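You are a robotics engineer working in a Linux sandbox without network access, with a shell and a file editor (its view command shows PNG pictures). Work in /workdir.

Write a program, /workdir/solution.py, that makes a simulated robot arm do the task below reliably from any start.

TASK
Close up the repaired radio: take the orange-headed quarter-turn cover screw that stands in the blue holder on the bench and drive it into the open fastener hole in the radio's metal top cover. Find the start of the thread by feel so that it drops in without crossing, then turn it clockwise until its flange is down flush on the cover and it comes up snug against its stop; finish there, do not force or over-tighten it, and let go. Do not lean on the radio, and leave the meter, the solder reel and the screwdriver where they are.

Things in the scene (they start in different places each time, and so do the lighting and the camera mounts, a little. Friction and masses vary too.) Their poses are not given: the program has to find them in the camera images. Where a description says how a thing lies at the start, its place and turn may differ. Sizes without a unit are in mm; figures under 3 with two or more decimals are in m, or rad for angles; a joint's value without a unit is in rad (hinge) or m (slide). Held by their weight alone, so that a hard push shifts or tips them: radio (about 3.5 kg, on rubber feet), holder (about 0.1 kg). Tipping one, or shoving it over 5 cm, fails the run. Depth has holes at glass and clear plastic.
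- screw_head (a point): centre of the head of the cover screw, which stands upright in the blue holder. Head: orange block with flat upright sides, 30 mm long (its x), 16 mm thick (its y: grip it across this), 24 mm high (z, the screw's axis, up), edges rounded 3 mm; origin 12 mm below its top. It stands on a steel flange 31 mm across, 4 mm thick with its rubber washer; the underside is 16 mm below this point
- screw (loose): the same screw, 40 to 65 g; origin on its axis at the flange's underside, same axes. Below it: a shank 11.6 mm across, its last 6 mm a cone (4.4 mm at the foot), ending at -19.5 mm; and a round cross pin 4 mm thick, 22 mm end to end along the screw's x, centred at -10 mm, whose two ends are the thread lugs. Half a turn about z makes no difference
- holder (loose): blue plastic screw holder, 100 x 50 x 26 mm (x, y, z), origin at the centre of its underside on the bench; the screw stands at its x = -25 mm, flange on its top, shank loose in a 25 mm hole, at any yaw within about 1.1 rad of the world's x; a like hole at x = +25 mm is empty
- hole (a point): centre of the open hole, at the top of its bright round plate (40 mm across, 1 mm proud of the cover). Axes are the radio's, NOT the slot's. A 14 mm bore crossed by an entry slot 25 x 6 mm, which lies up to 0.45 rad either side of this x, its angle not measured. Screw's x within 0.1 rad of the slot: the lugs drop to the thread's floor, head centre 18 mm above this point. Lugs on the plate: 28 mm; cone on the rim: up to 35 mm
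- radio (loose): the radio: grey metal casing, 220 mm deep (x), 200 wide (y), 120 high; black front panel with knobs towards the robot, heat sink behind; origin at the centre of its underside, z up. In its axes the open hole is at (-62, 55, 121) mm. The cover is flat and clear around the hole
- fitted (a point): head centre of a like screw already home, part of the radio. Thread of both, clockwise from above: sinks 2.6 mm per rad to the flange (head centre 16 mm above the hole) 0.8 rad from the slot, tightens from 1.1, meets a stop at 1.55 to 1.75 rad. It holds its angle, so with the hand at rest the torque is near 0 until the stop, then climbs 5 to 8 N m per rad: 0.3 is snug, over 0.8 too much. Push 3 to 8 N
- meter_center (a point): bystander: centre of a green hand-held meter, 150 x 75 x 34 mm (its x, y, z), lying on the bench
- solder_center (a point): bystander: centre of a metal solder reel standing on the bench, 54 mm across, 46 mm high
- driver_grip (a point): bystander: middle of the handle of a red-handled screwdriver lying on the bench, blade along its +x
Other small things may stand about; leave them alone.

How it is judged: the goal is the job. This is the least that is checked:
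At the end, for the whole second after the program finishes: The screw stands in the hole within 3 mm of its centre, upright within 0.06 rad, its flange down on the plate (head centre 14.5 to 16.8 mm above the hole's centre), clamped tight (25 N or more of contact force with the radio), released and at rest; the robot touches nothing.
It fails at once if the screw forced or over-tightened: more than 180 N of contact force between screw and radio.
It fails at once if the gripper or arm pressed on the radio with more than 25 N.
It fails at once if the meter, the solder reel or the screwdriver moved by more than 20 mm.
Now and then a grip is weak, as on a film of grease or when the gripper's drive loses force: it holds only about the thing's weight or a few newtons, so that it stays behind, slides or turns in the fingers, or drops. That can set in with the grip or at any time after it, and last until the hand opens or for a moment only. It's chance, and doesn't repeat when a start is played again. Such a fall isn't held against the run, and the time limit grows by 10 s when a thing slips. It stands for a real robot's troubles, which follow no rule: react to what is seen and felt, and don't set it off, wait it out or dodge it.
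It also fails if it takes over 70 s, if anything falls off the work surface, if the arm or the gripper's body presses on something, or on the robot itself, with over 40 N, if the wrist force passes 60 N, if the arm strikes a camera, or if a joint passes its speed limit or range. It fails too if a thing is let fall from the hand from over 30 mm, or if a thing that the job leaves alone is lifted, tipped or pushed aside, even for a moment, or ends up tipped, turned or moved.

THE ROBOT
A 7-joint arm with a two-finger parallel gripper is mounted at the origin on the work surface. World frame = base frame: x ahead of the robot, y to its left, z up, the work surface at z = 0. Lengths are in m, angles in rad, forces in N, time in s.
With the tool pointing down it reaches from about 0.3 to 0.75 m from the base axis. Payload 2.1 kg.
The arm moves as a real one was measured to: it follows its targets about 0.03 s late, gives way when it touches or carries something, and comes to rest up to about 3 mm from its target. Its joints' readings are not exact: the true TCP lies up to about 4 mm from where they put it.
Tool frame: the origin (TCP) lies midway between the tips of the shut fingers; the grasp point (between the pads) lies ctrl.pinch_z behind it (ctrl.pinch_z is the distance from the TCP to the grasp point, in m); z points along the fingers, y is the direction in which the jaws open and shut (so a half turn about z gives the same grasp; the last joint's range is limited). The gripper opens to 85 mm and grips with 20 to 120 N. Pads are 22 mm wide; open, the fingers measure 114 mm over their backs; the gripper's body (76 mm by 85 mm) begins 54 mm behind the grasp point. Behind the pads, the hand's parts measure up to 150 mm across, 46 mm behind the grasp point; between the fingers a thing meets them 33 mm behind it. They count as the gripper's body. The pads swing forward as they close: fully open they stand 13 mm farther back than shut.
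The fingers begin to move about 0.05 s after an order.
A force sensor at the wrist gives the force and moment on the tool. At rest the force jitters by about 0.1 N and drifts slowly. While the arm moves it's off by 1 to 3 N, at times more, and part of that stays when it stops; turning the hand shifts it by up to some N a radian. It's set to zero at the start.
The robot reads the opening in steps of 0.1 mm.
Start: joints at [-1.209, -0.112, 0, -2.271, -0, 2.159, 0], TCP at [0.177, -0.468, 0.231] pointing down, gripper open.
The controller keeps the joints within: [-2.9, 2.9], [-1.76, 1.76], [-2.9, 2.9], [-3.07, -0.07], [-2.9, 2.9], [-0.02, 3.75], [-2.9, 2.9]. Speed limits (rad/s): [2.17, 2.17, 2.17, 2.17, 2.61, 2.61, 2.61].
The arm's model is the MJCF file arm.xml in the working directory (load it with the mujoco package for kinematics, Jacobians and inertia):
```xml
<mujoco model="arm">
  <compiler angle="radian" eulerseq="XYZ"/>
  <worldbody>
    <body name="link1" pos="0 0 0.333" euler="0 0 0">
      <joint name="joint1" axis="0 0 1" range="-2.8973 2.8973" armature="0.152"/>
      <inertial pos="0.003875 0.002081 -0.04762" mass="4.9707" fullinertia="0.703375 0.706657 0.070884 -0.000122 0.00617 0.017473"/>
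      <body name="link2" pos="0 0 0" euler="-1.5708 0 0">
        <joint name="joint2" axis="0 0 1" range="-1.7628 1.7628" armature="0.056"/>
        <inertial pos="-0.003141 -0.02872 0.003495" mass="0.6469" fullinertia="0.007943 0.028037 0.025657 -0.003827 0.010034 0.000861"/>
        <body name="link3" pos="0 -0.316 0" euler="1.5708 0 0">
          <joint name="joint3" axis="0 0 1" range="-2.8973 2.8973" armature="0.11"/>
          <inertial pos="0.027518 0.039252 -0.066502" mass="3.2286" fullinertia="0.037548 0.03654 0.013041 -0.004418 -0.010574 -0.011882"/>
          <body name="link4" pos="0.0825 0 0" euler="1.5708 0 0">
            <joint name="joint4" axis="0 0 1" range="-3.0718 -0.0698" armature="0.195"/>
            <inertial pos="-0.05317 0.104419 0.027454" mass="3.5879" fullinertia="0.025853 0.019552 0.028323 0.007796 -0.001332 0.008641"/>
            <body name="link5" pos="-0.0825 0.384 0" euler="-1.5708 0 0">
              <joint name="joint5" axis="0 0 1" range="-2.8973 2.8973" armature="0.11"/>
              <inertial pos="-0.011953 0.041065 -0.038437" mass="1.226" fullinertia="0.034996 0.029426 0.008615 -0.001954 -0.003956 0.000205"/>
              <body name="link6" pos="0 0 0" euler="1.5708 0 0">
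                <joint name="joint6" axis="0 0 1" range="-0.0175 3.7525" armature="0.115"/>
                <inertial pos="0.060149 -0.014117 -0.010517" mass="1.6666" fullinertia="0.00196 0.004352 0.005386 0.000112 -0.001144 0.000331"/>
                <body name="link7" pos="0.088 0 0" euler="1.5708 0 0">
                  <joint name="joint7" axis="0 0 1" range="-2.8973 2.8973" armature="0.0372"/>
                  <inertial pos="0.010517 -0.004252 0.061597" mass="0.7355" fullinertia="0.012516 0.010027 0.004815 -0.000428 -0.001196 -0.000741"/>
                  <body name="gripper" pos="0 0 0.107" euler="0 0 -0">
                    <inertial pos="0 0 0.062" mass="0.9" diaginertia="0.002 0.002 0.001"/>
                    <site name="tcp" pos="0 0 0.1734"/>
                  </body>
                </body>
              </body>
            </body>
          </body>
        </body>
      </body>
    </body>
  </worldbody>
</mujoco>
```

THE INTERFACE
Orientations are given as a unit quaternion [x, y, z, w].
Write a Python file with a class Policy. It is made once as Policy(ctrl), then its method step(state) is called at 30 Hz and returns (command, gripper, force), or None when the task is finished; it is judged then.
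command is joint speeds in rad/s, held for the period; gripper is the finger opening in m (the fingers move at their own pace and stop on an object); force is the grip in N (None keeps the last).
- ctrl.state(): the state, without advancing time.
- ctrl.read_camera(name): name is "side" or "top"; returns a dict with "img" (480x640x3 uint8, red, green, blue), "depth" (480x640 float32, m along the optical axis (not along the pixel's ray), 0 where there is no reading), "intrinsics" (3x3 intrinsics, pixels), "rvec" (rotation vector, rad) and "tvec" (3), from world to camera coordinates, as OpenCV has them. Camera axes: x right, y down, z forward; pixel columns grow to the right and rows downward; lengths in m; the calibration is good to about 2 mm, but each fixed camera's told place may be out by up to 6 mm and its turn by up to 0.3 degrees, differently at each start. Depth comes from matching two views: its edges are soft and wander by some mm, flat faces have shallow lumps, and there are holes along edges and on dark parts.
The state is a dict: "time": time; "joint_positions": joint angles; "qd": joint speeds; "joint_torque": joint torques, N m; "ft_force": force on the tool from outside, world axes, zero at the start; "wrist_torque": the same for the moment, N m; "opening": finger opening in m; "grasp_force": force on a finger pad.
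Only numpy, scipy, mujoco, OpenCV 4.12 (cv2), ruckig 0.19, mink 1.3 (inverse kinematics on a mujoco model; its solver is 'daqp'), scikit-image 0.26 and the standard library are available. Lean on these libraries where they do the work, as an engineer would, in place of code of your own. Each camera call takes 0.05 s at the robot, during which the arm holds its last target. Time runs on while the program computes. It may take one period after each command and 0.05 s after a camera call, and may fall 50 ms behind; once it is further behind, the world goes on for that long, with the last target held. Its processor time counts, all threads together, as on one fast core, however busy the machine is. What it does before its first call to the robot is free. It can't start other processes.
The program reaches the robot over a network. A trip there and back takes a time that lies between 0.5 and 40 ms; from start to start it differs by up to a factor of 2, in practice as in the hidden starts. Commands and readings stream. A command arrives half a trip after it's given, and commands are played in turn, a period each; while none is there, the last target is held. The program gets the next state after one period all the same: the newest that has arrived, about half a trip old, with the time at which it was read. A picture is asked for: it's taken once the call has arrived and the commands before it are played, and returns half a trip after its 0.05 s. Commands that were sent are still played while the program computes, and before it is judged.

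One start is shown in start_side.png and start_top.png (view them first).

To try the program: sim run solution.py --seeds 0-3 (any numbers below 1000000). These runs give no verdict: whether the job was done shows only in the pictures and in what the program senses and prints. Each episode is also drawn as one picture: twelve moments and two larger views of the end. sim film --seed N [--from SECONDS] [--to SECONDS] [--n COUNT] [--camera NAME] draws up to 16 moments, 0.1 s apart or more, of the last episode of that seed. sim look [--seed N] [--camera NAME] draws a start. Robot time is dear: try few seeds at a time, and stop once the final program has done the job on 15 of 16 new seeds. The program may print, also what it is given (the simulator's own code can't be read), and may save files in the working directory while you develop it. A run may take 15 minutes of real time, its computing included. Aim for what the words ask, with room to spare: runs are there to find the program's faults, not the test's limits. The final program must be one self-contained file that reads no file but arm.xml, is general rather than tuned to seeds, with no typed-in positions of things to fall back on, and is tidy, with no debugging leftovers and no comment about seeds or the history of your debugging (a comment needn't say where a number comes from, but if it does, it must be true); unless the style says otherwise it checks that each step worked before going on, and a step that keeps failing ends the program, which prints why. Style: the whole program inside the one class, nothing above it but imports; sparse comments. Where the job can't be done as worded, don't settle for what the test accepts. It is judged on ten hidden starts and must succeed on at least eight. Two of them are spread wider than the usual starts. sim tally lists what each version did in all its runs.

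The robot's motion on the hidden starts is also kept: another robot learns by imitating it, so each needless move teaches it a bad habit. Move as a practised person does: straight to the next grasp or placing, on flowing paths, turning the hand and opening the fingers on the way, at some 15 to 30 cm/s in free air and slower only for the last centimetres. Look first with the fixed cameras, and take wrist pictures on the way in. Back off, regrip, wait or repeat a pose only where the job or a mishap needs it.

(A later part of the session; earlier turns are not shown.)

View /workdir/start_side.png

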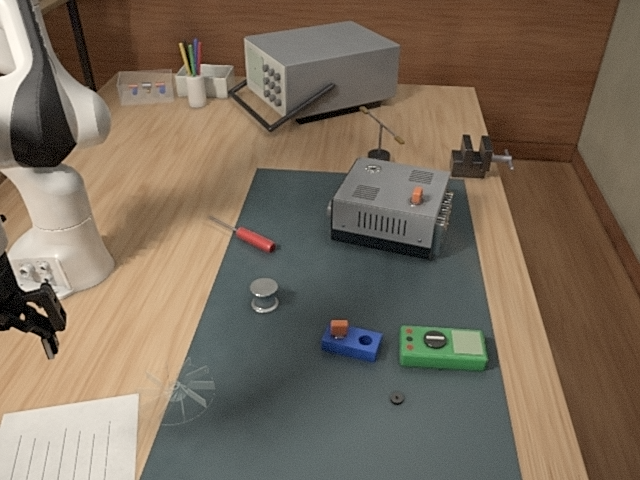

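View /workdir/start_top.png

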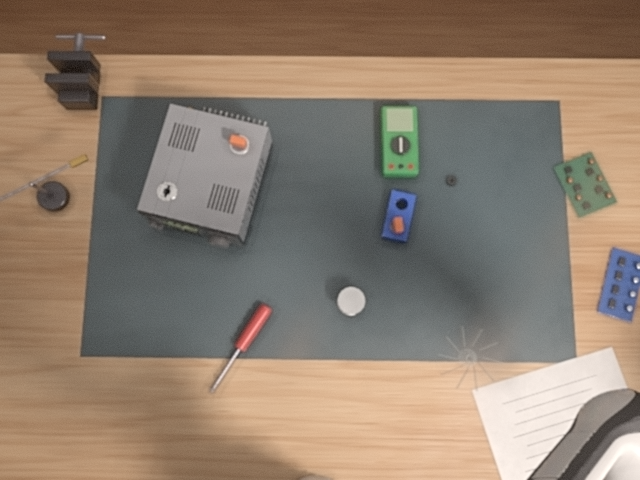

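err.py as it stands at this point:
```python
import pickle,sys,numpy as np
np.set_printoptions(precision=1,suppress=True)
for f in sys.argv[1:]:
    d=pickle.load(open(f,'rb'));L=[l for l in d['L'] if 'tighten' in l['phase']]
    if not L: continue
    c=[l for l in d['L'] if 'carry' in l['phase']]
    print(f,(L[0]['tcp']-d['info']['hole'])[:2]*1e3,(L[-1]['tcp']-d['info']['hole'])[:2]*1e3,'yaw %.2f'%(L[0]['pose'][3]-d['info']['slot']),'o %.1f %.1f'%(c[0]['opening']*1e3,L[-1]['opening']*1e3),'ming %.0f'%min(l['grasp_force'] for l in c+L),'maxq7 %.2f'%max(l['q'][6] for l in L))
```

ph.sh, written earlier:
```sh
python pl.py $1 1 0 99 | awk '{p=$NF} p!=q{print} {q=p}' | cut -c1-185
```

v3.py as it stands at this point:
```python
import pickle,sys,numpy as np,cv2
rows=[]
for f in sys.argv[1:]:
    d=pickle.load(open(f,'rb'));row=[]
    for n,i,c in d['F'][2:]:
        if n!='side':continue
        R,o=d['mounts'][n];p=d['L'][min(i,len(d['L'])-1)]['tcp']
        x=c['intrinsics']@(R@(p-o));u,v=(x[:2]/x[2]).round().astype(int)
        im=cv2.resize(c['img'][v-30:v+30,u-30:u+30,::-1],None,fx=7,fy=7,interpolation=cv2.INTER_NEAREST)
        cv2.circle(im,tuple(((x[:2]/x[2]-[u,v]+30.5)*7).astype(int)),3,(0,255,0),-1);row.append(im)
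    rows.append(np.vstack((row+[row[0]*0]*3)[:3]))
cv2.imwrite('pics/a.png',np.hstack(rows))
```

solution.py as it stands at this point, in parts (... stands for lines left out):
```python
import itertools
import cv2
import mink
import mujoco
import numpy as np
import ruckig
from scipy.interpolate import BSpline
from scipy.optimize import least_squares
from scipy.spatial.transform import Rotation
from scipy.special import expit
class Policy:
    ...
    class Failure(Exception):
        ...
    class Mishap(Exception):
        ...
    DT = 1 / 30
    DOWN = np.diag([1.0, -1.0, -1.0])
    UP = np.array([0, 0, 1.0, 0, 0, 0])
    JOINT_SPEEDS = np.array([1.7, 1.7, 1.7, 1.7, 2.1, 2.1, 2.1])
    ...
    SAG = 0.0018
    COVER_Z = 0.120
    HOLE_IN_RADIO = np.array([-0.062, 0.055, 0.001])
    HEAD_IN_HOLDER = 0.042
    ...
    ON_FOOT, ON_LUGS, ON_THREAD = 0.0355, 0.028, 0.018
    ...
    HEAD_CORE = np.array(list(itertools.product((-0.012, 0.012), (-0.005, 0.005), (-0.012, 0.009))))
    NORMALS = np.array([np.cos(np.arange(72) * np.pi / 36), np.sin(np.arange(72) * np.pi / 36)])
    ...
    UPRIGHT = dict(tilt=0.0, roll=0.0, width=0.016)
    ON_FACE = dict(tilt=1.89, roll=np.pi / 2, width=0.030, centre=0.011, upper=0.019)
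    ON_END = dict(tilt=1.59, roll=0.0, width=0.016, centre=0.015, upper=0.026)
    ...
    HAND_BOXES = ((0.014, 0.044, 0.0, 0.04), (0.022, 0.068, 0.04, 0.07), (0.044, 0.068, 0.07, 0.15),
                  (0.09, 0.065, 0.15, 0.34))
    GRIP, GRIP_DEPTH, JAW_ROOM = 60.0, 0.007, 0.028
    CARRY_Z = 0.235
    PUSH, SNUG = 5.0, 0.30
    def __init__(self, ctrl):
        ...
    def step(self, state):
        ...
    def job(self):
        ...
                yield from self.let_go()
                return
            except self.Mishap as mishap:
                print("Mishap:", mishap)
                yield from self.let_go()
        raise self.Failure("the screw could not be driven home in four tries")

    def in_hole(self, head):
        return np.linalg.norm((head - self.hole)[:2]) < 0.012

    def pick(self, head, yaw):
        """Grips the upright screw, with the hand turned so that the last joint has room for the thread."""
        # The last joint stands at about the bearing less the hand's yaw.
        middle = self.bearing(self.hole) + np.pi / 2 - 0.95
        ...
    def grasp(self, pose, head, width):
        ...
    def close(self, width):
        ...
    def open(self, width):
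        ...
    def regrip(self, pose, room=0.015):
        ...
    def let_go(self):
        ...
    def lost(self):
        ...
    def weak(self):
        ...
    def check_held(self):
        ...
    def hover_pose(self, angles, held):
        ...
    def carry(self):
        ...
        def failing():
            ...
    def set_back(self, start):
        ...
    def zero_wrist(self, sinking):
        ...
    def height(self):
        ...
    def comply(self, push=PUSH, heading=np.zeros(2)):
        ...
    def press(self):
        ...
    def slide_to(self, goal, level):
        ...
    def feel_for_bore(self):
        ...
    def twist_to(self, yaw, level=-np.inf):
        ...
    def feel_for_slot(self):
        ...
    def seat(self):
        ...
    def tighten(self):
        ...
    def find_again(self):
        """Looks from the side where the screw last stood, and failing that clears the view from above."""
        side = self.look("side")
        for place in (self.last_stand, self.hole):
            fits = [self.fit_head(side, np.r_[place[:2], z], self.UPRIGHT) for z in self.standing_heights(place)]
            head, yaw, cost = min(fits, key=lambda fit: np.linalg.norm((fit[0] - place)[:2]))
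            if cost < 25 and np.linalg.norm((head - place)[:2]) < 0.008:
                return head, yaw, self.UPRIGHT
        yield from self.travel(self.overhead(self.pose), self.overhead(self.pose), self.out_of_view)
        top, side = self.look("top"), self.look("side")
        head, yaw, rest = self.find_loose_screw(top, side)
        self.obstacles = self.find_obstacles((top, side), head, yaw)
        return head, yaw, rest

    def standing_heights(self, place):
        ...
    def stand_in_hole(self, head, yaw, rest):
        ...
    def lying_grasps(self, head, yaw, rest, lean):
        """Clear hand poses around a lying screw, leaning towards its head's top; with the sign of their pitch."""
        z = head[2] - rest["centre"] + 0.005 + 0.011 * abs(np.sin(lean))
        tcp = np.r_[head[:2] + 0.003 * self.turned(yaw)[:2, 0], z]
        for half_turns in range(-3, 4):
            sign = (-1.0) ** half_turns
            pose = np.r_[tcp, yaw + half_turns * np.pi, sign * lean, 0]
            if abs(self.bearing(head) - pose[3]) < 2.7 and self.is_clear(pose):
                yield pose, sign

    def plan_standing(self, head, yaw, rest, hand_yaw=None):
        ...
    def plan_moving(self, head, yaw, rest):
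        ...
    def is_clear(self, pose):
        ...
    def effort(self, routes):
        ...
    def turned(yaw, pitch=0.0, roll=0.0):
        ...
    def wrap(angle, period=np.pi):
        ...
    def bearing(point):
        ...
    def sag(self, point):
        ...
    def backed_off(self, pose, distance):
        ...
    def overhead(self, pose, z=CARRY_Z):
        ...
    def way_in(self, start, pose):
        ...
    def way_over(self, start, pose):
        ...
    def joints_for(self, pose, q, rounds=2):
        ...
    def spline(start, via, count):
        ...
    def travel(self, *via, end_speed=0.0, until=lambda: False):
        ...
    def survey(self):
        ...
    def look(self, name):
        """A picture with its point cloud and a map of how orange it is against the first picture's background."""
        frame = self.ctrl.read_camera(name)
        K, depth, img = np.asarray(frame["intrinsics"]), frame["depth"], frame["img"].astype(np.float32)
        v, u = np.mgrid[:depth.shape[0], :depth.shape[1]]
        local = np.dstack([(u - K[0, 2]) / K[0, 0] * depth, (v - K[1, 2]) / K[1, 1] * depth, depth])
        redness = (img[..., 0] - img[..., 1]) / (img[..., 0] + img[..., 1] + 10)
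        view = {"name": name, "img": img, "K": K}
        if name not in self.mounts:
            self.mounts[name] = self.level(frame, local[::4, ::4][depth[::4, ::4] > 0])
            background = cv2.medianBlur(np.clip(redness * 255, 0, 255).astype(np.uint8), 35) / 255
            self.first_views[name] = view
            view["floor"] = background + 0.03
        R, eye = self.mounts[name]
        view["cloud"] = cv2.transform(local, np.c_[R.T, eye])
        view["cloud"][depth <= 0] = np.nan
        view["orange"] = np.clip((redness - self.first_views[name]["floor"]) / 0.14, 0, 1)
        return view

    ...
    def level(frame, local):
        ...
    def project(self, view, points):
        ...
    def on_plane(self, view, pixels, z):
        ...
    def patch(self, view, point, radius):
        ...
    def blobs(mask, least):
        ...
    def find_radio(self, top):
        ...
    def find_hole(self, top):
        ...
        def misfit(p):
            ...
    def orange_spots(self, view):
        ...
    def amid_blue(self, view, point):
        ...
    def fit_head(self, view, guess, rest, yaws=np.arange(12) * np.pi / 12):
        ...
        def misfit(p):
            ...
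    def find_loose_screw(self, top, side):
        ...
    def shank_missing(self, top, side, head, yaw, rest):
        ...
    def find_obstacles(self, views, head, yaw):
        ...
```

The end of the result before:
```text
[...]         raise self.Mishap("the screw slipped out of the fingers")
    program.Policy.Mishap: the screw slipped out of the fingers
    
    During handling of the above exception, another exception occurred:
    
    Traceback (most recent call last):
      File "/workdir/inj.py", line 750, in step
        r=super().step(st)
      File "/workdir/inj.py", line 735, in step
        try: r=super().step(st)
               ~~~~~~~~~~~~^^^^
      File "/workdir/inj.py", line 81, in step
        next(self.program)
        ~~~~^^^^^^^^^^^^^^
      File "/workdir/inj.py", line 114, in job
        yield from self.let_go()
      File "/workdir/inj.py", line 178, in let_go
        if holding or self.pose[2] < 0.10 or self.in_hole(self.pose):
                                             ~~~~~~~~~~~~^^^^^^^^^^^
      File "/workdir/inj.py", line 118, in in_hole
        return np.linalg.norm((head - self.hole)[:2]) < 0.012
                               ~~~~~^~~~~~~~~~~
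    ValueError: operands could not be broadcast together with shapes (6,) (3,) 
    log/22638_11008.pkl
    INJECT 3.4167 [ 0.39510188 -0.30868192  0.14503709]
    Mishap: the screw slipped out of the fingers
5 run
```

```bash
cd /workdir; python - <<'E'
s=open('/workdir/solution.py').read()
s=s.replace("""    def in_hole(self, head):
        return np.linalg.norm((head - self.hole)[:2]) < 0.012""","""    def in_hole(self, point):
        return np.linalg.norm(point[:2] - self.hole[:2]) < 0.012""")
open('/workdir/solution.py','w').write(s)
E
cat > t4.py <<'E'
exec(open('t2.py').read().split("for f in")[0])
import cv2
ims=[]
for f in sys.argv[1:]:
    d=pickle.load(open(f,'rb'));k=0
    p=Policy(C());p.step(d['L'][0]);k=1
    side=p.look('side');print(f,p.hole,p.slot)
    for z in p.standing_heights(p.hole): h,y,c=p.fit_head(side,np.r_[p.hole[:2],z],p.UPRIGHT);print((h-p.hole)*1e3,y,c)
    u,v=p.project(side,p.hole+[0,0,.018]).astype(int)
    a=side['img'][v-30:v+30,u-30:u+30,::-1];b=np.repeat(side['orange'][v-30:v+30,u-30:u+30,None]*255,3,2)
    ims.append(cv2.resize(np.vstack([a,b]).astype('uint8'),None,fx=5,fy=5,interpolation=0))
cv2.imwrite('pics/a.png',np.hstack(ims))
E
python t4.py log/22597*; sh ph.sh log/22546_6262.pkl | tail -14
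(cat solution.py p_dev.py p_inj.py; echo "INJ=lambda r:r.uniform(.6,.8);NN=7") > inj.py; sim run inj.py --seeds 55-59 | grep -v drawn
```

View /workdir/pics/a.png

```text
log/22597_8652.pkl [0.521 0.272 0.121] -0.11461950300058166
[  3.182 -10.493  18.   ] 2.1832891531201786 2.3192632646837135
[  4.042 -28.825  28.   ] 2.1758559333585836 2.6240068570863455
log/22597_8653.pkl [0.508 0.287 0.121] 0.13095647856202053
[ 5.188 -6.696 18.   ] 2.2538319465691985 5.42296967489409
[  6.536 -24.706  28.   ] 2.1694357055817473 6.594600827360152
 6.33 [ 518.4 -297.0   35.8] [  -0.9    0.7   -0.8]  0.809  0.002|0.001 -0.003 F [   0.3   -0.4    0.1] Tz -0.02 o 29.7 g   0 carry/regrip/close
 6.60 [ 518.4 -297.0   35.7] [  -0.9    0.7   -0.7]  0.809  0.002|0.001 -0.003 F [   0.4   -0.6   -0.5] Tz -0.02 o 14.7 g  60 carry/travel
 9.43 [ 547.7  134.1  165.0] [  -0.4    0.9   -1.7] -0.195  0.002|0.001 0.001 F [   0.2    0.4   -0.7] Tz -0.01 o 14.7 g  60 carry/zero_wrist
 9.73 [ 547.3  134.3  157.4] [  -0.0    0.7   -2.0] -0.195  0.001|0.002 -0.000 F [   0.2   -0.2   -0.4] Tz -0.01 o 14.7 g  60 seat/press/comply
10.37 [ 547.8  134.7  149.9] [  -0.3    0.9   -2.1] -0.194  0.001|0.000 0.001 F [  -0.1   -0.0    4.0] Tz -0.01 o 14.7 g  60 seat/feel_for_bore/slide_to/comply
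11.87 [ 547.6  131.2  148.1] [  -1.4   -0.5   -1.7] -0.196  0.002|-0.001 0.000 F [   1.4    1.7    1.5] Tz -0.01 o 14.7 g  60 seat/press/comply
12.40 [ 547.9  131.5  147.0] [  -0.3   -0.3   -2.8] -0.195  0.001|-0.003 0.001 F [   1.2    1.1    4.0] Tz  0.00 o 14.7 g  60 seat/feel_for_bore/slide_to/comply
12.70 [ 551.7  129.9  144.9] [  -0.4    0.5   -1.8] -0.196  0.003|-0.002 0.001 F [   0.8   -0.2    0.6] Tz  0.00 o 14.7 g  60 seat/press/comply
13.20 [ 552.4  129.7  141.8] [  -1.1    0.8   -2.5] -0.196  0.018|-0.001 0.000 F [   0.4   -0.5    3.7] Tz  0.00 o 14.7 g  60 seat/feel_for_slot/twist_to/comply
14.67 [ 552.4  128.9  135.1] [  -0.8    1.3   -1.8] -0.424 -0.019|-0.000 -0.000 F [   1.4   -0.6    1.3] Tz  0.01 o 14.7 g  60 seat/press/comply
14.90 [ 552.6  129.0  132.7] [  -0.9    1.2   -2.2] -0.446 -0.003|-0.001 -0.000 F [  -0.0   -1.6    4.4] Tz  0.00 o 14.7 g  60 tighten/comply
17.50 [ 550.2  128.2  130.8] [  -0.7   -0.2   -1.3] -2.234 -0.003|0.001 -0.002 F [  -1.2   -0.3    4.8] Tz  0.32 o 14.7 g  60 let_go/open
17.70 [ 550.6  128.3  130.8] [  -0.4   -0.1    0.1] -2.238  0.001|0.003 -0.001 F [   0.6    0.1    0.4] Tz -0.02 o 31.5 g   0 let_go/travel
18.63 [ 551.3  128.7  191.0] [  -1.1   -0.6   -0.2] -2.238  0.001|0.005 -0.001 F [   0.6    0.2    0.3] Tz -0.00 o 43.9 g   0 
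seed 55: ran (45.7 s, 0.28 s of it while the program computed)
  peaks (forces smoothed over 0.04 s; joint_speed as a share of its limit): {'wrist_N': 7.87, 'joint_speed': 0.83}
  printed:
    log/22662_14607.pkl
    INJECT 3.9667 [ 0.44963795 -0.14655691  0.13885041]
    Mishap: the screw slipped out of the fingers
    Mishap: the fingers did not close on the head
    Snug at 0.28 N m after 1.74 rad
seed 56: ran (32.07 s, 0.25 s of it while the program computed)
  peaks (forces smoothed over 0.04 s; joint_speed as a share of its limit): {'wrist_N': 5.92, 'joint_speed': 0.69}
  printed:
    log/22662_14601.pkl
    INJECT 3.6667 [ 0.47694419 -0.24217928  0.13248966]
    Mishap: the screw slipped out of the fingers
    Snug at 0.32 N m after 1.75 rad
seed 57: ran (13.43 s)
  peaks (forces smoothed over 0.04 s; joint_speed as a share of its limit): {'wrist_N': 6.28, 'joint_speed': 0.47}
  printed:
    log/22662_14604.pkl
    The grip went weak: setting the screw back
    INJECT 3.575 [ 0.41183134 -0.23352814  0.03707441]
    Snug at 0.34 N m after 1.72 rad
seed 58: ran (20.79 s)
  peaks (forces smoothed over 0.04 s; joint_speed as a share of its limit): {'wrist_N': 7.42, 'joint_speed': 0.53}
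  printed:
    log/22662_14603.pkl
    INJECT 3.8167 [ 0.44596881 -0.20120829  0.09977779]
    Mishap: the screw slipped out of the fingers
    Mishap: the fingers did not close on the head
    Mishap: the fingers did not close on the head
    Snug at 0.33 N m after 1.77 rad
seed 59: ran (70.88 s, 0.45 s of it while the program computed)
  peaks (forces smoothed over 0.04 s; joint_speed as a share of its limit): {'wrist_N': 8.57, 'joint_speed': 0.77}
  printed:
    log/22680_15064.pkl
    INJECT 3.3167 [ 0.39412691 -0.31730998  0.11808277]
    Mishap: the screw slipped out of the fingers
    Mishap: the fingers did not close on the head
    Mishap: the bore was not found
    Snug at 0.32 N m after 1.76 rad
5 run
```

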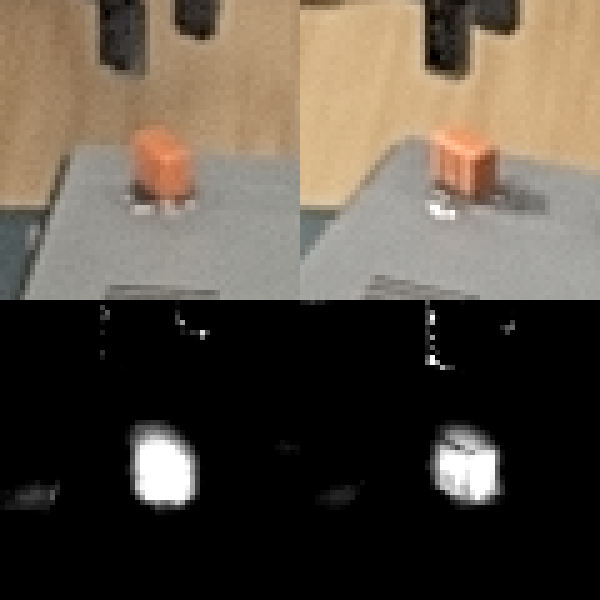

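```bash
cd /workdir; python - <<'E'
s=open('/workdir/solution.py').read()
def R(a,b):
    global s
    assert s.count(a)==1,a
    s=s.replace(a,b)
R("""        view["orange"] = np.clip((redness - self.first_views[name]["floor"]) / 0.14, 0, 1)
""","""        floor = self.first_views[name]["floor"]
        view["orange"] = np.clip((redness - floor) / np.clip(0.19 - floor, 0.05, 0.14), 0, 1)
""")
R("""            if cost < 25 and np.linalg.norm((head - place)[:2]) < 0.008:
                return head, yaw, self.UPRIGHT""","""            if cost < 25 and np.linalg.norm((head - place)[:2]) < 0.010:
                return np.r_[place[:2], head[2]] if self.in_hole(place) else head, yaw, self.UPRIGHT""")
open('/workdir/solution.py','w').write(s)
E
python t4.py log/22597*; for f in 22662_14607 22662_14603 22680_15064; do echo $f; sh ph.sh log/$f.pkl | sed -n '4,40p' | cut -c1-30,55-68,110-200; done
cat > v5.py <<'E'
exec(open('t2.py').read().split("for f in")[0])
import cv2
cols=[]
for f in sys.argv[1:]:
    d=pickle.load(open(f,'rb'));F=d['F'];k=0
    p=Policy(C());p.step(d['L'][0])
    for j in range(2,len(F)):
        if F[j][0]!='side': continue
        fr={'side':F[j][2]}
        if F[j-1][0]=='top': fr['top']=F[j-1][2]
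        elif j+1<len(F) and F[j+1][0]=='top': continue
        p.ctrl=type('X',(),{'read_camera':staticmethod(lambda n:fr[n])})
        side=p.look('side');vs=[side,side];h=p.last_stand
        if 'top' in fr:
            top=p.look('top');vs=[top,side];h,y,r=p.find_loose_screw(top,side);print(f,h,y,r)
        else: print(f,'side only',p.fit_head(side,h,p.UPRIGHT),h)
        cols.append(np.vstack([cv2.resize(cv2.getRectSubPix(v['img'].astype('uint8'),(60,60),tuple(p.project(v,h)))[...,::-1],None,fx=4,fy=4,interpolation=0) for v in vs]))
cv2.imwrite('pics/a.png',np.hstack(cols))
E
python v5.py log/22662_1460[73].pkl log/22680*
```

View /workdir/pics/a.png

```text
log/22597_8652.pkl [0.521 0.272 0.121] -0.11461950300058166
[ 2.911 -8.109 18.   ] 2.175772751351032 2.172164854635274
[  3.762 -26.389  28.   ] 2.1702367698299594 2.035504948133602
log/22597_8653.pkl [0.508 0.287 0.121] 0.13095647856202053
[ 4.968 -4.569 18.   ] 2.2900957979556216 4.313334206157966
[  6.256 -22.674  28.   ] 2.2312790228018056 5.589988476893538
22662_14607
 4.40 [ 454.5  -90.4  198.1] [.834  0.001|0..02 o  3.9 g   0 find_again/travel
 7.17 [ 175.6 -466.0  230.6] [.208 -0.001|-00.02 o  0.0 g   0 stand_in_hole/grasp/travel
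10.60 [ 439.2  -21.1    8.3] [.550  0.001|-00.02 o 58.0 g   0 stand_in_hole/grasp/close
10.97 [ 439.8  -20.5    8.7] [.550  0.001|-0.02 o 27.6 g  59 stand_in_hole/travel
14.50 [ 500.6   -3.6    9.2] [.570  0.001|-00.02 o 27.6 g  59 stand_in_hole/let_go/open
14.70 [ 501.4   -4.5    9.6] [.570  0.001|-00.02 o 44.4 g   0 stand_in_hole/let_go/travel
15.63 [ 502.4  -22.0   66.9] [.571 -0.001|-00.02 o 45.6 g   0 stand_in_hole/grasp/travel
17.97 [ 501.8   -2.7   13.1] [.572 -0.001|-00.01 o 58.0 g   0 stand_in_hole/grasp/close
18.40 [ 501.3   -3.9   13.1] [.572 -0.001|-00.07 o 24.3 g  59 let_go/open
18.60 [ 501.9   -4.8   13.2] [.572 -0.001|-00.00 o 41.1 g   0 let_go/travel
19.53 [ 502.7  -50.8   51.5] [.574 -0.004|-00.05 o 43.9 g   0 find_again/travel
23.38 [ 175.7 -465.9  230.5] [.208 -0.001|-00.02 o 43.9 g   0 stand_in_hole/grasp/travel
26.88 [ 499.7    4.6   13.2] [.575  0.003|0..02 o 58.0 g   0 stand_in_hole/grasp/close
27.24 [ 499.3    3.6   13.3] [.575  0.003|0..03 o 27.6 g  59 stand_in_hole/carry/travel
31.48 [ 495.8  284.1  173.4] [.999 -0.000|-10.03 o 27.0 g  59 stand_in_hole/carry/zero_wrist
31.77 [ 495.1  284.5  166.3] [.999 -0.001|-10.01 o 27.0 g  59 stand_in_hole/seat/press/comply
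32.31 [ 495.9  285.5  162.0] [.000 -0.002|-10.11 o 27.0 g  60 stand_in_hole/seat/feel_for_bore/slide_to/comply
33.77 [ 494.0  281.7  159.5] [.998  0.001|-10.09 o 27.0 g  59 stand_in_hole/seat/press/comply
35.38 [ 497.0  280.5  144.8] [.001  0.013|-10.16 o 27.0 g  60 stand_in_hole/seat/feel_for_slot/twist_to/comply
35.41 [ 497.0  280.5  144.7] [.001 -0.032|-10.21 o 27.0 g  60 stand_in_hole/seat/press/comply
35.74 [ 498.3  280.7  144.5] [.973 -0.004|-10.05 o 27.0 g  60 stand_in_hole/let_go/open
35.94 [ 498.9  280.2  144.7] [.972 -0.004|-10.02 o 43.8 g   0 stand_in_hole/let_go/travel
36.88 [ 470.6  237.4  176.1] [.973 -0.004|-10.00 o 45.0 g   0 pick/grasp/travel
39.74 [ 498.2  288.4  132.7] [.567  0.002|0..00 o 43.9 g   0 pick/grasp/zero_wrist
40.04 [ 498.2  288.4  132.6] [.567  0.002|0..00 o 43.9 g   0 pick/grasp/close
40.41 [ 498.4  288.2  132.6] [.567  0.002|0..00 o 14.7 g  60 seat/press/comply
40.81 [ 498.3  288.2  132.5] [.567 -0.003|0..01 o 14.7 g  60 tighten/comply
43.24 [ 503.4  287.2  130.5] [.834 -0.003|-00.27 o 14.7 g  61 let_go/open
43.44 [ 503.7  286.6  130.1] [.831  0.001|-00.01 o 31.5 g   0 let_go/travel
44.38 [ 504.5  287.2  190.7] [.831  0.001|-00.00 o 43.9 g   0 
22662_14603
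 4.25 [ 445.4 -164.0  184.5] [.823 -0.002|-00.00 o  5.2 g   0 pick/grasp/travel
 5.70 [ 442.3 -202.7   35.1] [.296  0.001|0..01 o 43.9 g   0 pick/grasp/close
 6.10 [ 442.8 -202.7   35.4] [.296  0.001|0..01 o 21.9 g  58 let_go/open
 6.30 [ 443.6 -203.6   36.0] [.296  0.002|0..01 o 37.5 g   0 let_go/travel
 7.23 [ 444.0 -203.9   95.9] [.296  0.002|0..00 o 43.9 g   0 pick/grasp/travel
 8.24 [ 441.1 -204.2   34.6] [.307  0.002|0..00 o 43.9 g   0 pick/grasp/close
 8.68 [ 441.9 -204.3   35.1] [.307  0.001|0..01 o 21.9 g  58 let_go/open
 8.88 [ 442.7 -205.1   35.7] [.307  0.002|0..00 o 37.5 g   0 let_go/travel
 9.81 [ 443.0 -205.5   95.5] [.306  0.002|0..01 o 43.9 g   0 pick/grasp/travel
10.82 [ 443.3 -200.6   34.6] [.279 -0.001|0..01 o 43.9 g   0 pick/grasp/close
11.19 [ 444.1 -201.0   35.2] [.279 -0.001|0..00 o 14.7 g  60 carry/travel
13.93 [ 447.6  190.4  164.9] [.056  0.003|0.02 o 14.7 g  60 carry/zero_wrist
14.22 [ 447.2  190.8  157.2] [.057  0.002|0.02 o 14.7 g  60 seat/press/comply
15.79 [ 450.9  189.7  132.4] [.056 -0.003|-00.01 o 14.7 g  60 tighten/comply
18.32 [ 449.6  188.3  130.6] [.706 -0.002|0..33 o 14.7 g  60 let_go/open
18.52 [ 449.6  188.3  130.5] [.709  0.001|0..00 o 30.4 g   0 let_go/travel
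19.46 [ 450.4  188.8  190.8] [.709  0.000|0.00 o 43.9 g   0 
22680_15064
 3.75 [ 399.4 -266.1  189.6] [.139  0.001|-0.01 o  5.2 g   0 find_again/travel
 5.78 [ 175.5 -466.0  230.4] [.211  0.002|-00.04 o  0.0 g   0 stand_in_hole/grasp/travel
 8.68 [ 419.4 -198.6    5.3] [.766  0.001|-00.05 o 58.0 g   0 stand_in_hole/grasp/close
 9.05 [ 419.7 -199.1    5.8] [.766  0.001|-00.06 o 28.5 g  58 stand_in_hole/travel
12.22 [ 413.6 -177.9    5.9] [.971  0.001|0..03 o 28.5 g  58 stand_in_hole/let_go/open
12.42 [ 413.9 -177.8    6.0] [.971  0.001|0.05 o 44.2 g   0 stand_in_hole/let_go/travel
13.35 [ 414.8 -178.3   66.3] [.971  0.001|0.03 o 46.5 g   0 stand_in_hole/grasp/travel
15.68 [ 414.9 -177.9   13.4] [.974  0.003|0..04 o 58.0 g   0 stand_in_hole/grasp/close
16.12 [ 413.9 -178.8   13.4] [.974  0.003|0..09 o 24.4 g  58 let_go/open
16.32 [ 414.0 -179.2   13.5] [.974  0.003|0..04 o 40.0 g   0 let_go/travel
17.25 [ 396.9 -222.1   51.8] [.971  0.001|0.02 o 43.9 g   0 find_again/travel
20.07 [ 175.6 -466.0  230.6] [.211  0.002|-00.04 o 43.9 g   0 stand_in_hole/grasp/travel
23.01 [ 418.2 -172.7   13.3] [.994  0.003|0..03 o 58.0 g   0 stand_in_hole/grasp/close
23.41 [ 417.5 -173.6   13.6] [.994  0.003|0..06 o 27.6 g  58 stand_in_hole/carry/travel
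27.81 [ 450.9  162.6  173.6] [.169 -0.002|-10.01 o 27.4 g  58 stand_in_hole/carry/zero_wrist
28.11 [ 450.6  162.2  166.2] [.169 -0.001|-10.00 o 27.4 g  58 stand_in_hole/seat/press/comply
28.74 [ 451.6  163.0  160.5] [.171 -0.003|-10.18 o 27.4 g  59 stand_in_hole/seat/feel_for_bore/slide_to/comply
29.81 [ 455.4  169.7  158.8] [.169 -0.002|-10.11 o 27.4 g  58 stand_in_hole/seat/press/comply
30.31 [ 455.6  170.6  158.9] [.172 -0.004|-10.03 o 27.4 g  59 stand_in_hole/seat/feel_for_bore/slide_to/comply
41.08 [ 436.6  167.4  160.0] [.173 -0.005|-10.02 o 27.4 g  60 let_go/open
41.27 [ 437.1  166.1  160.4] [.172 -0.005|-10.01 o 43.2 g   0 let_go/travel
42.21 [ 418.2  118.8  191.2] [.173 -0.005|-10.02 o 45.4 g   0 find_again/travel
46.20 [ 175.7 -466.1  230.5] [.208 -0.001|-00.03 o 45.4 g   0 stand_in_hole/grasp/travel
49.83 [ 410.6  136.1  125.3] [.427  0.000|-0.02 o 58.0 g   0 stand_in_hole/grasp/close
50.20 [ 411.0  135.9  125.6] [.426  0.001|-0.01 o 28.3 g  61 stand_in_hole/travel
52.73 [ 489.9 -103.0    5.9] [.369  0.002|0..01 o 28.3 g  61 stand_in_hole/let_go/open
52.93 [ 490.6 -103.7    6.4] [.369  0.002|0..02 o 44.1 g   0 stand_in_hole/let_go/travel
53.87 [ 491.6 -103.9   66.5] [.369  0.002|0..02 o 46.3 g   0 stand_in_hole/grasp/travel
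56.20 [ 491.3 -102.3   13.1] [.372 -0.001|-00.00 o 58.0 g   0 stand_in_hole/grasp/close
56.57 [ 490.6 -103.3   13.1] [.372 -0.001|-00.00 o 27.4 g  59 stand_in_hole/carry/travel
59.70 [ 454.0  169.6  172.7] [.165  0.002|1..05 o 27.4 g  59 stand_in_hole/carry/zero_wrist
60.00 [ 454.0  169.6  166.6] [.164  0.003|1..02 o 27.4 g  59 stand_in_hole/seat/press/comply
61.53 [ 452.2  167.5  144.1] [.163  0.004|1..33 o 27.4 g  60 stand_in_hole/let_go/open
61.73 [ 453.3  168.0  143.3] [.163  0.005|1..05 o 43.2 g   0 stand_in_hole/let_go/travel
62.67 [ 473.4  214.7  174.7] [.159  0.008|1..01 o 45.4 g   0 pick/grasp/travel
65.10 [ 452.3  166.3  132.6] [.404  0.000|0.02 o 43.9 g   0 pick/grasp/zero_wrist
65.40 [ 452.3  166.3  132.6] [.404  0.000|0.01 o 43.9 g   0 pick/grasp/close
log/22662_14603.pkl side only (array([ 0.442, -0.202,  0.042]), np.float64(1.2975798546312218), np.float64(5.45171431387918)) [ 0.443 -0.201  0.042]
log/22662_14603.pkl side only (array([ 0.441, -0.203,  0.042]), np.float64(1.3083297706818533), np.float64(5.6961995758594295)) [ 0.443 -0.201  0.042]
log/22662_14603.pkl side only (array([ 0.443, -0.2  ,  0.042]), np.float64(1.2786692264318582), np.float64(2.854011789068214)) [ 0.443 -0.201  0.042]
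log/22662_14607.pkl [ 0.439 -0.024  0.011] 1.5924516448941501 {'tilt': 1.89, 'roll': 1.5707963267948966, 'width': 0.03, 'centre': 0.011, 'upper': 0.019}
log/22662_14607.pkl [0.498 0.007 0.011] -1.571749537031419 {'tilt': 1.89, 'roll': 1.5707963267948966, 'width': 0.03, 'centre': 0.011, 'upper': 0.019}
log/22680_15064.pkl [ 0.417 -0.2    0.011] 0.7668931619477473 {'tilt': 1.89, 'roll': 1.5707963267948966, 'width': 0.03, 'centre': 0.011, 'upper': 0.019}
log/22680_15064.pkl [ 0.418 -0.17   0.011] -1.9907900895898392 {'tilt': 1.89, 'roll': 1.5707963267948966, 'width': 0.03, 'centre': 0.011, 'upper': 0.019}
log/22680_15064.pkl [0.413 0.137 0.131] -2.7144535218040176 {'tilt': 1.89, 'roll': 1.5707963267948966, 'width': 0.03, 'centre': 0.011, 'upper': 0.019}
```

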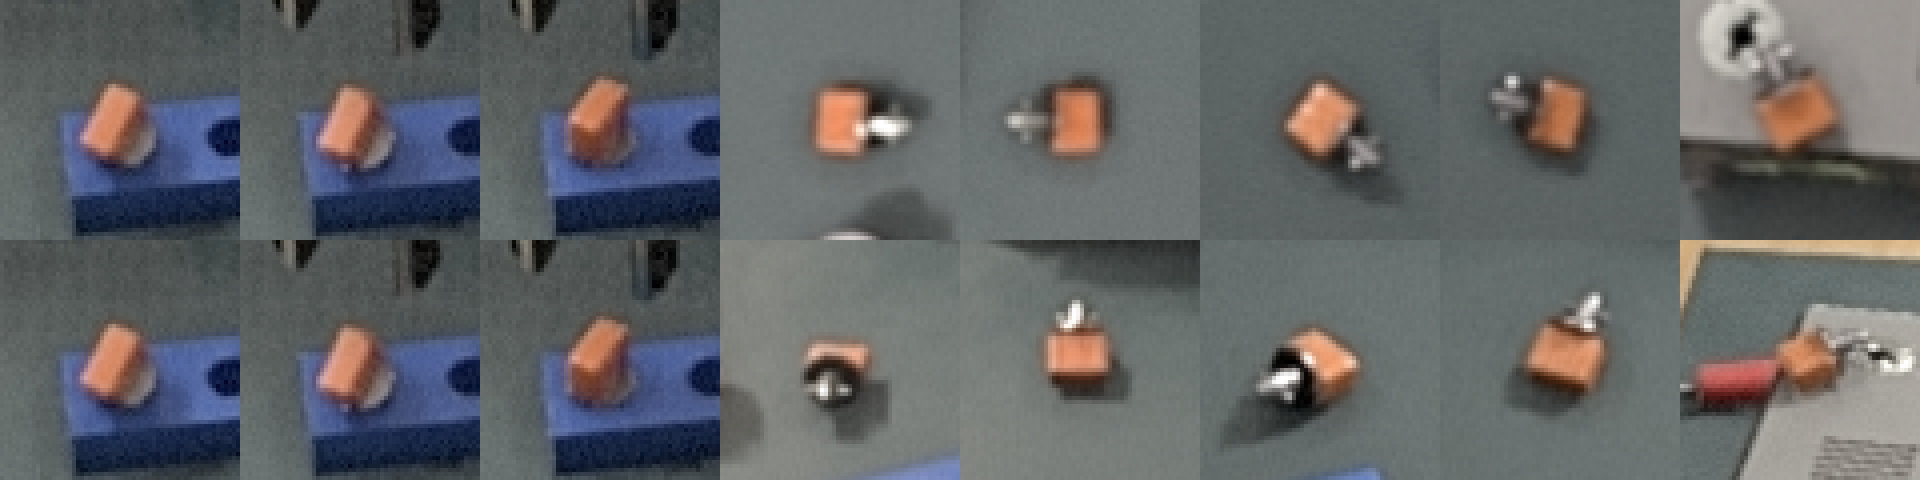

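```bash
cd /workdir; python - <<'E'
s=open('/workdir/solution.py').read()
def R(a,b):
    global s
    assert s.count(a)==1,a
    s=s.replace(a,b)
R("""        z = head[2] - rest["centre"] + 0.005 + 0.011 * abs(np.sin(lean))
        tcp = np.r_[head[:2] + 0.003 * self.turned(yaw)[:2, 0], z]
""","""        # The pads cover as much of the head as they can while they miss the flange and the support.
        z = head[2] - rest["centre"] + 0.005 + 0.010 * abs(np.sin(lean))
        tcp = np.r_[head[:2] + (0.002 - 0.005 * np.sin(lean)) * self.turned(yaw)[:2, 0], z]
""")
open('/workdir/solution.py','w').write(s)
E
(cat solution.py p_dev.py p_inj.py; echo "INJ=lambda r:r.uniform(.68,.78);NN=7") > inj.py; sim run inj.py --seeds 55,56,59,60 | grep -v drawn; python err.py log/223[89]* log/224* log/225*
```

```text
seed 55: ran (34.22 s, 0.12 s of it while the program computed)
  peaks (forces smoothed over 0.04 s; joint_speed as a share of its limit): {'wrist_N': 6.84, 'joint_speed': 0.8}
  printed:
    log/22800_19270.pkl
    INJECT 4.0 [ 0.44996988 -0.14307248  0.14757343]
    Mishap: the screw slipped out of the fingers
    Snug at 0.30 N m after 1.74 rad
seed 56: ran (34.13 s, 0.17 s of it while the program computed)
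  peaks (forces smoothed over 0.04 s; joint_speed as a share of its limit): {'wrist_N': 7.18, 'joint_speed': 0.78}
  printed:
    log/22800_19275.pkl
    INJECT 3.6667 [ 0.47694419 -0.24217928  0.13248966]
    Mishap: the screw slipped out of the fingers
    Snug at 0.30 N m after 1.75 rad
seed 59: ran (38.71 s, 0.13 s of it while the program computed)
  peaks (forces smoothed over 0.04 s; joint_speed as a share of its limit): {'wrist_N': 10.73, 'joint_speed': 0.85}
  printed:
    log/22800_19273.pkl
    INJECT 3.3167 [ 0.39412691 -0.31730998  0.11808277]
    Mishap: the screw slipped out of the fingers
    Snug at 0.31 N m after 1.76 rad
seed 60: ran (24.67 s, 0.07 s of it while the program computed)
  peaks (forces smoothed over 0.04 s; joint_speed as a share of its limit): {'wrist_N': 7.16, 'joint_speed': 0.85}
  printed:
    log/22800_19276.pkl
    INJECT 3.1917 [ 0.3392985  -0.36271061  0.13435306]
    Mishap: the screw slipped out of the fingers
    Snug at 0.33 N m after 1.72 rad
4 run
log/22384_31258.pkl [-0.1 -1.6] [ 0.7 -1. ] yaw -0.01 o 14.7 14.7 ming 12 maxq7 2.13
log/22384_31259.pkl [ 1.8 -1.7] [ 3.3 -1.2] yaw -0.01 o 14.7 14.7 ming 12 maxq7 1.92
log/22408_531.pkl [ 0.6 -0.2] [-1.3 -3.4] yaw -0.01 o 14.7 14.8 ming 0 maxq7 1.64
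log/22436_1345.pkl [-1.4  6.2] [-4.   5.5] yaw -0.21 o 14.7 14.7 ming 60 maxq7 1.92
log/22436_1347.pkl [-6.6 -6.4] [-6.5 -6. ] yaw 0.21 o 14.7 14.7 ming 60 maxq7 1.92
log/22436_1348.pkl [-2.   4.3] [-1.9  3.4] yaw 0.16 o 14.7 14.7 ming 60 maxq7 1.53
log/22436_1350.pkl [12.2 -1.7] [13.2 -0.7] yaw -0.24 o 14.7 14.7 ming 60 maxq7 1.80
log/22461_4517.pkl [1.4 3. ] [-0.4  2.1] yaw -0.17 o 14.7 15.8 ming 12 maxq7 2.35
log/22461_4518.pkl [ 4.3 -3. ] [ 6.6 -2.5] yaw -0.17 o 14.7 15.8 ming 1 maxq7 1.95
log/22546_6261.pkl [ 1.4 -0.4] [ 2.6 -0.1] yaw 0.23 o 14.7 14.7 ming 0 maxq7 2.05
log/22546_6262.pkl [ 5.3 -6. ] [ 2.9 -6.8] yaw -0.26 o 14.7 14.7 ming 0 maxq7 2.47
log/22574_7851.pkl [-0.4 -1.8] [-6.6 -6.2] yaw -0.01 o 14.7 14.5 ming 0 maxq7 1.22
log/22597_8652.pkl [1. 3.] [1.3 1.7] yaw -0.01 o 14.7 14.7 ming 60 maxq7 2.33
log/22597_8653.pkl [ 1.8 -2.2] [1.3 1.3] yaw -0.01 o 14.7 14.5 ming 60 maxq7 2.09
```

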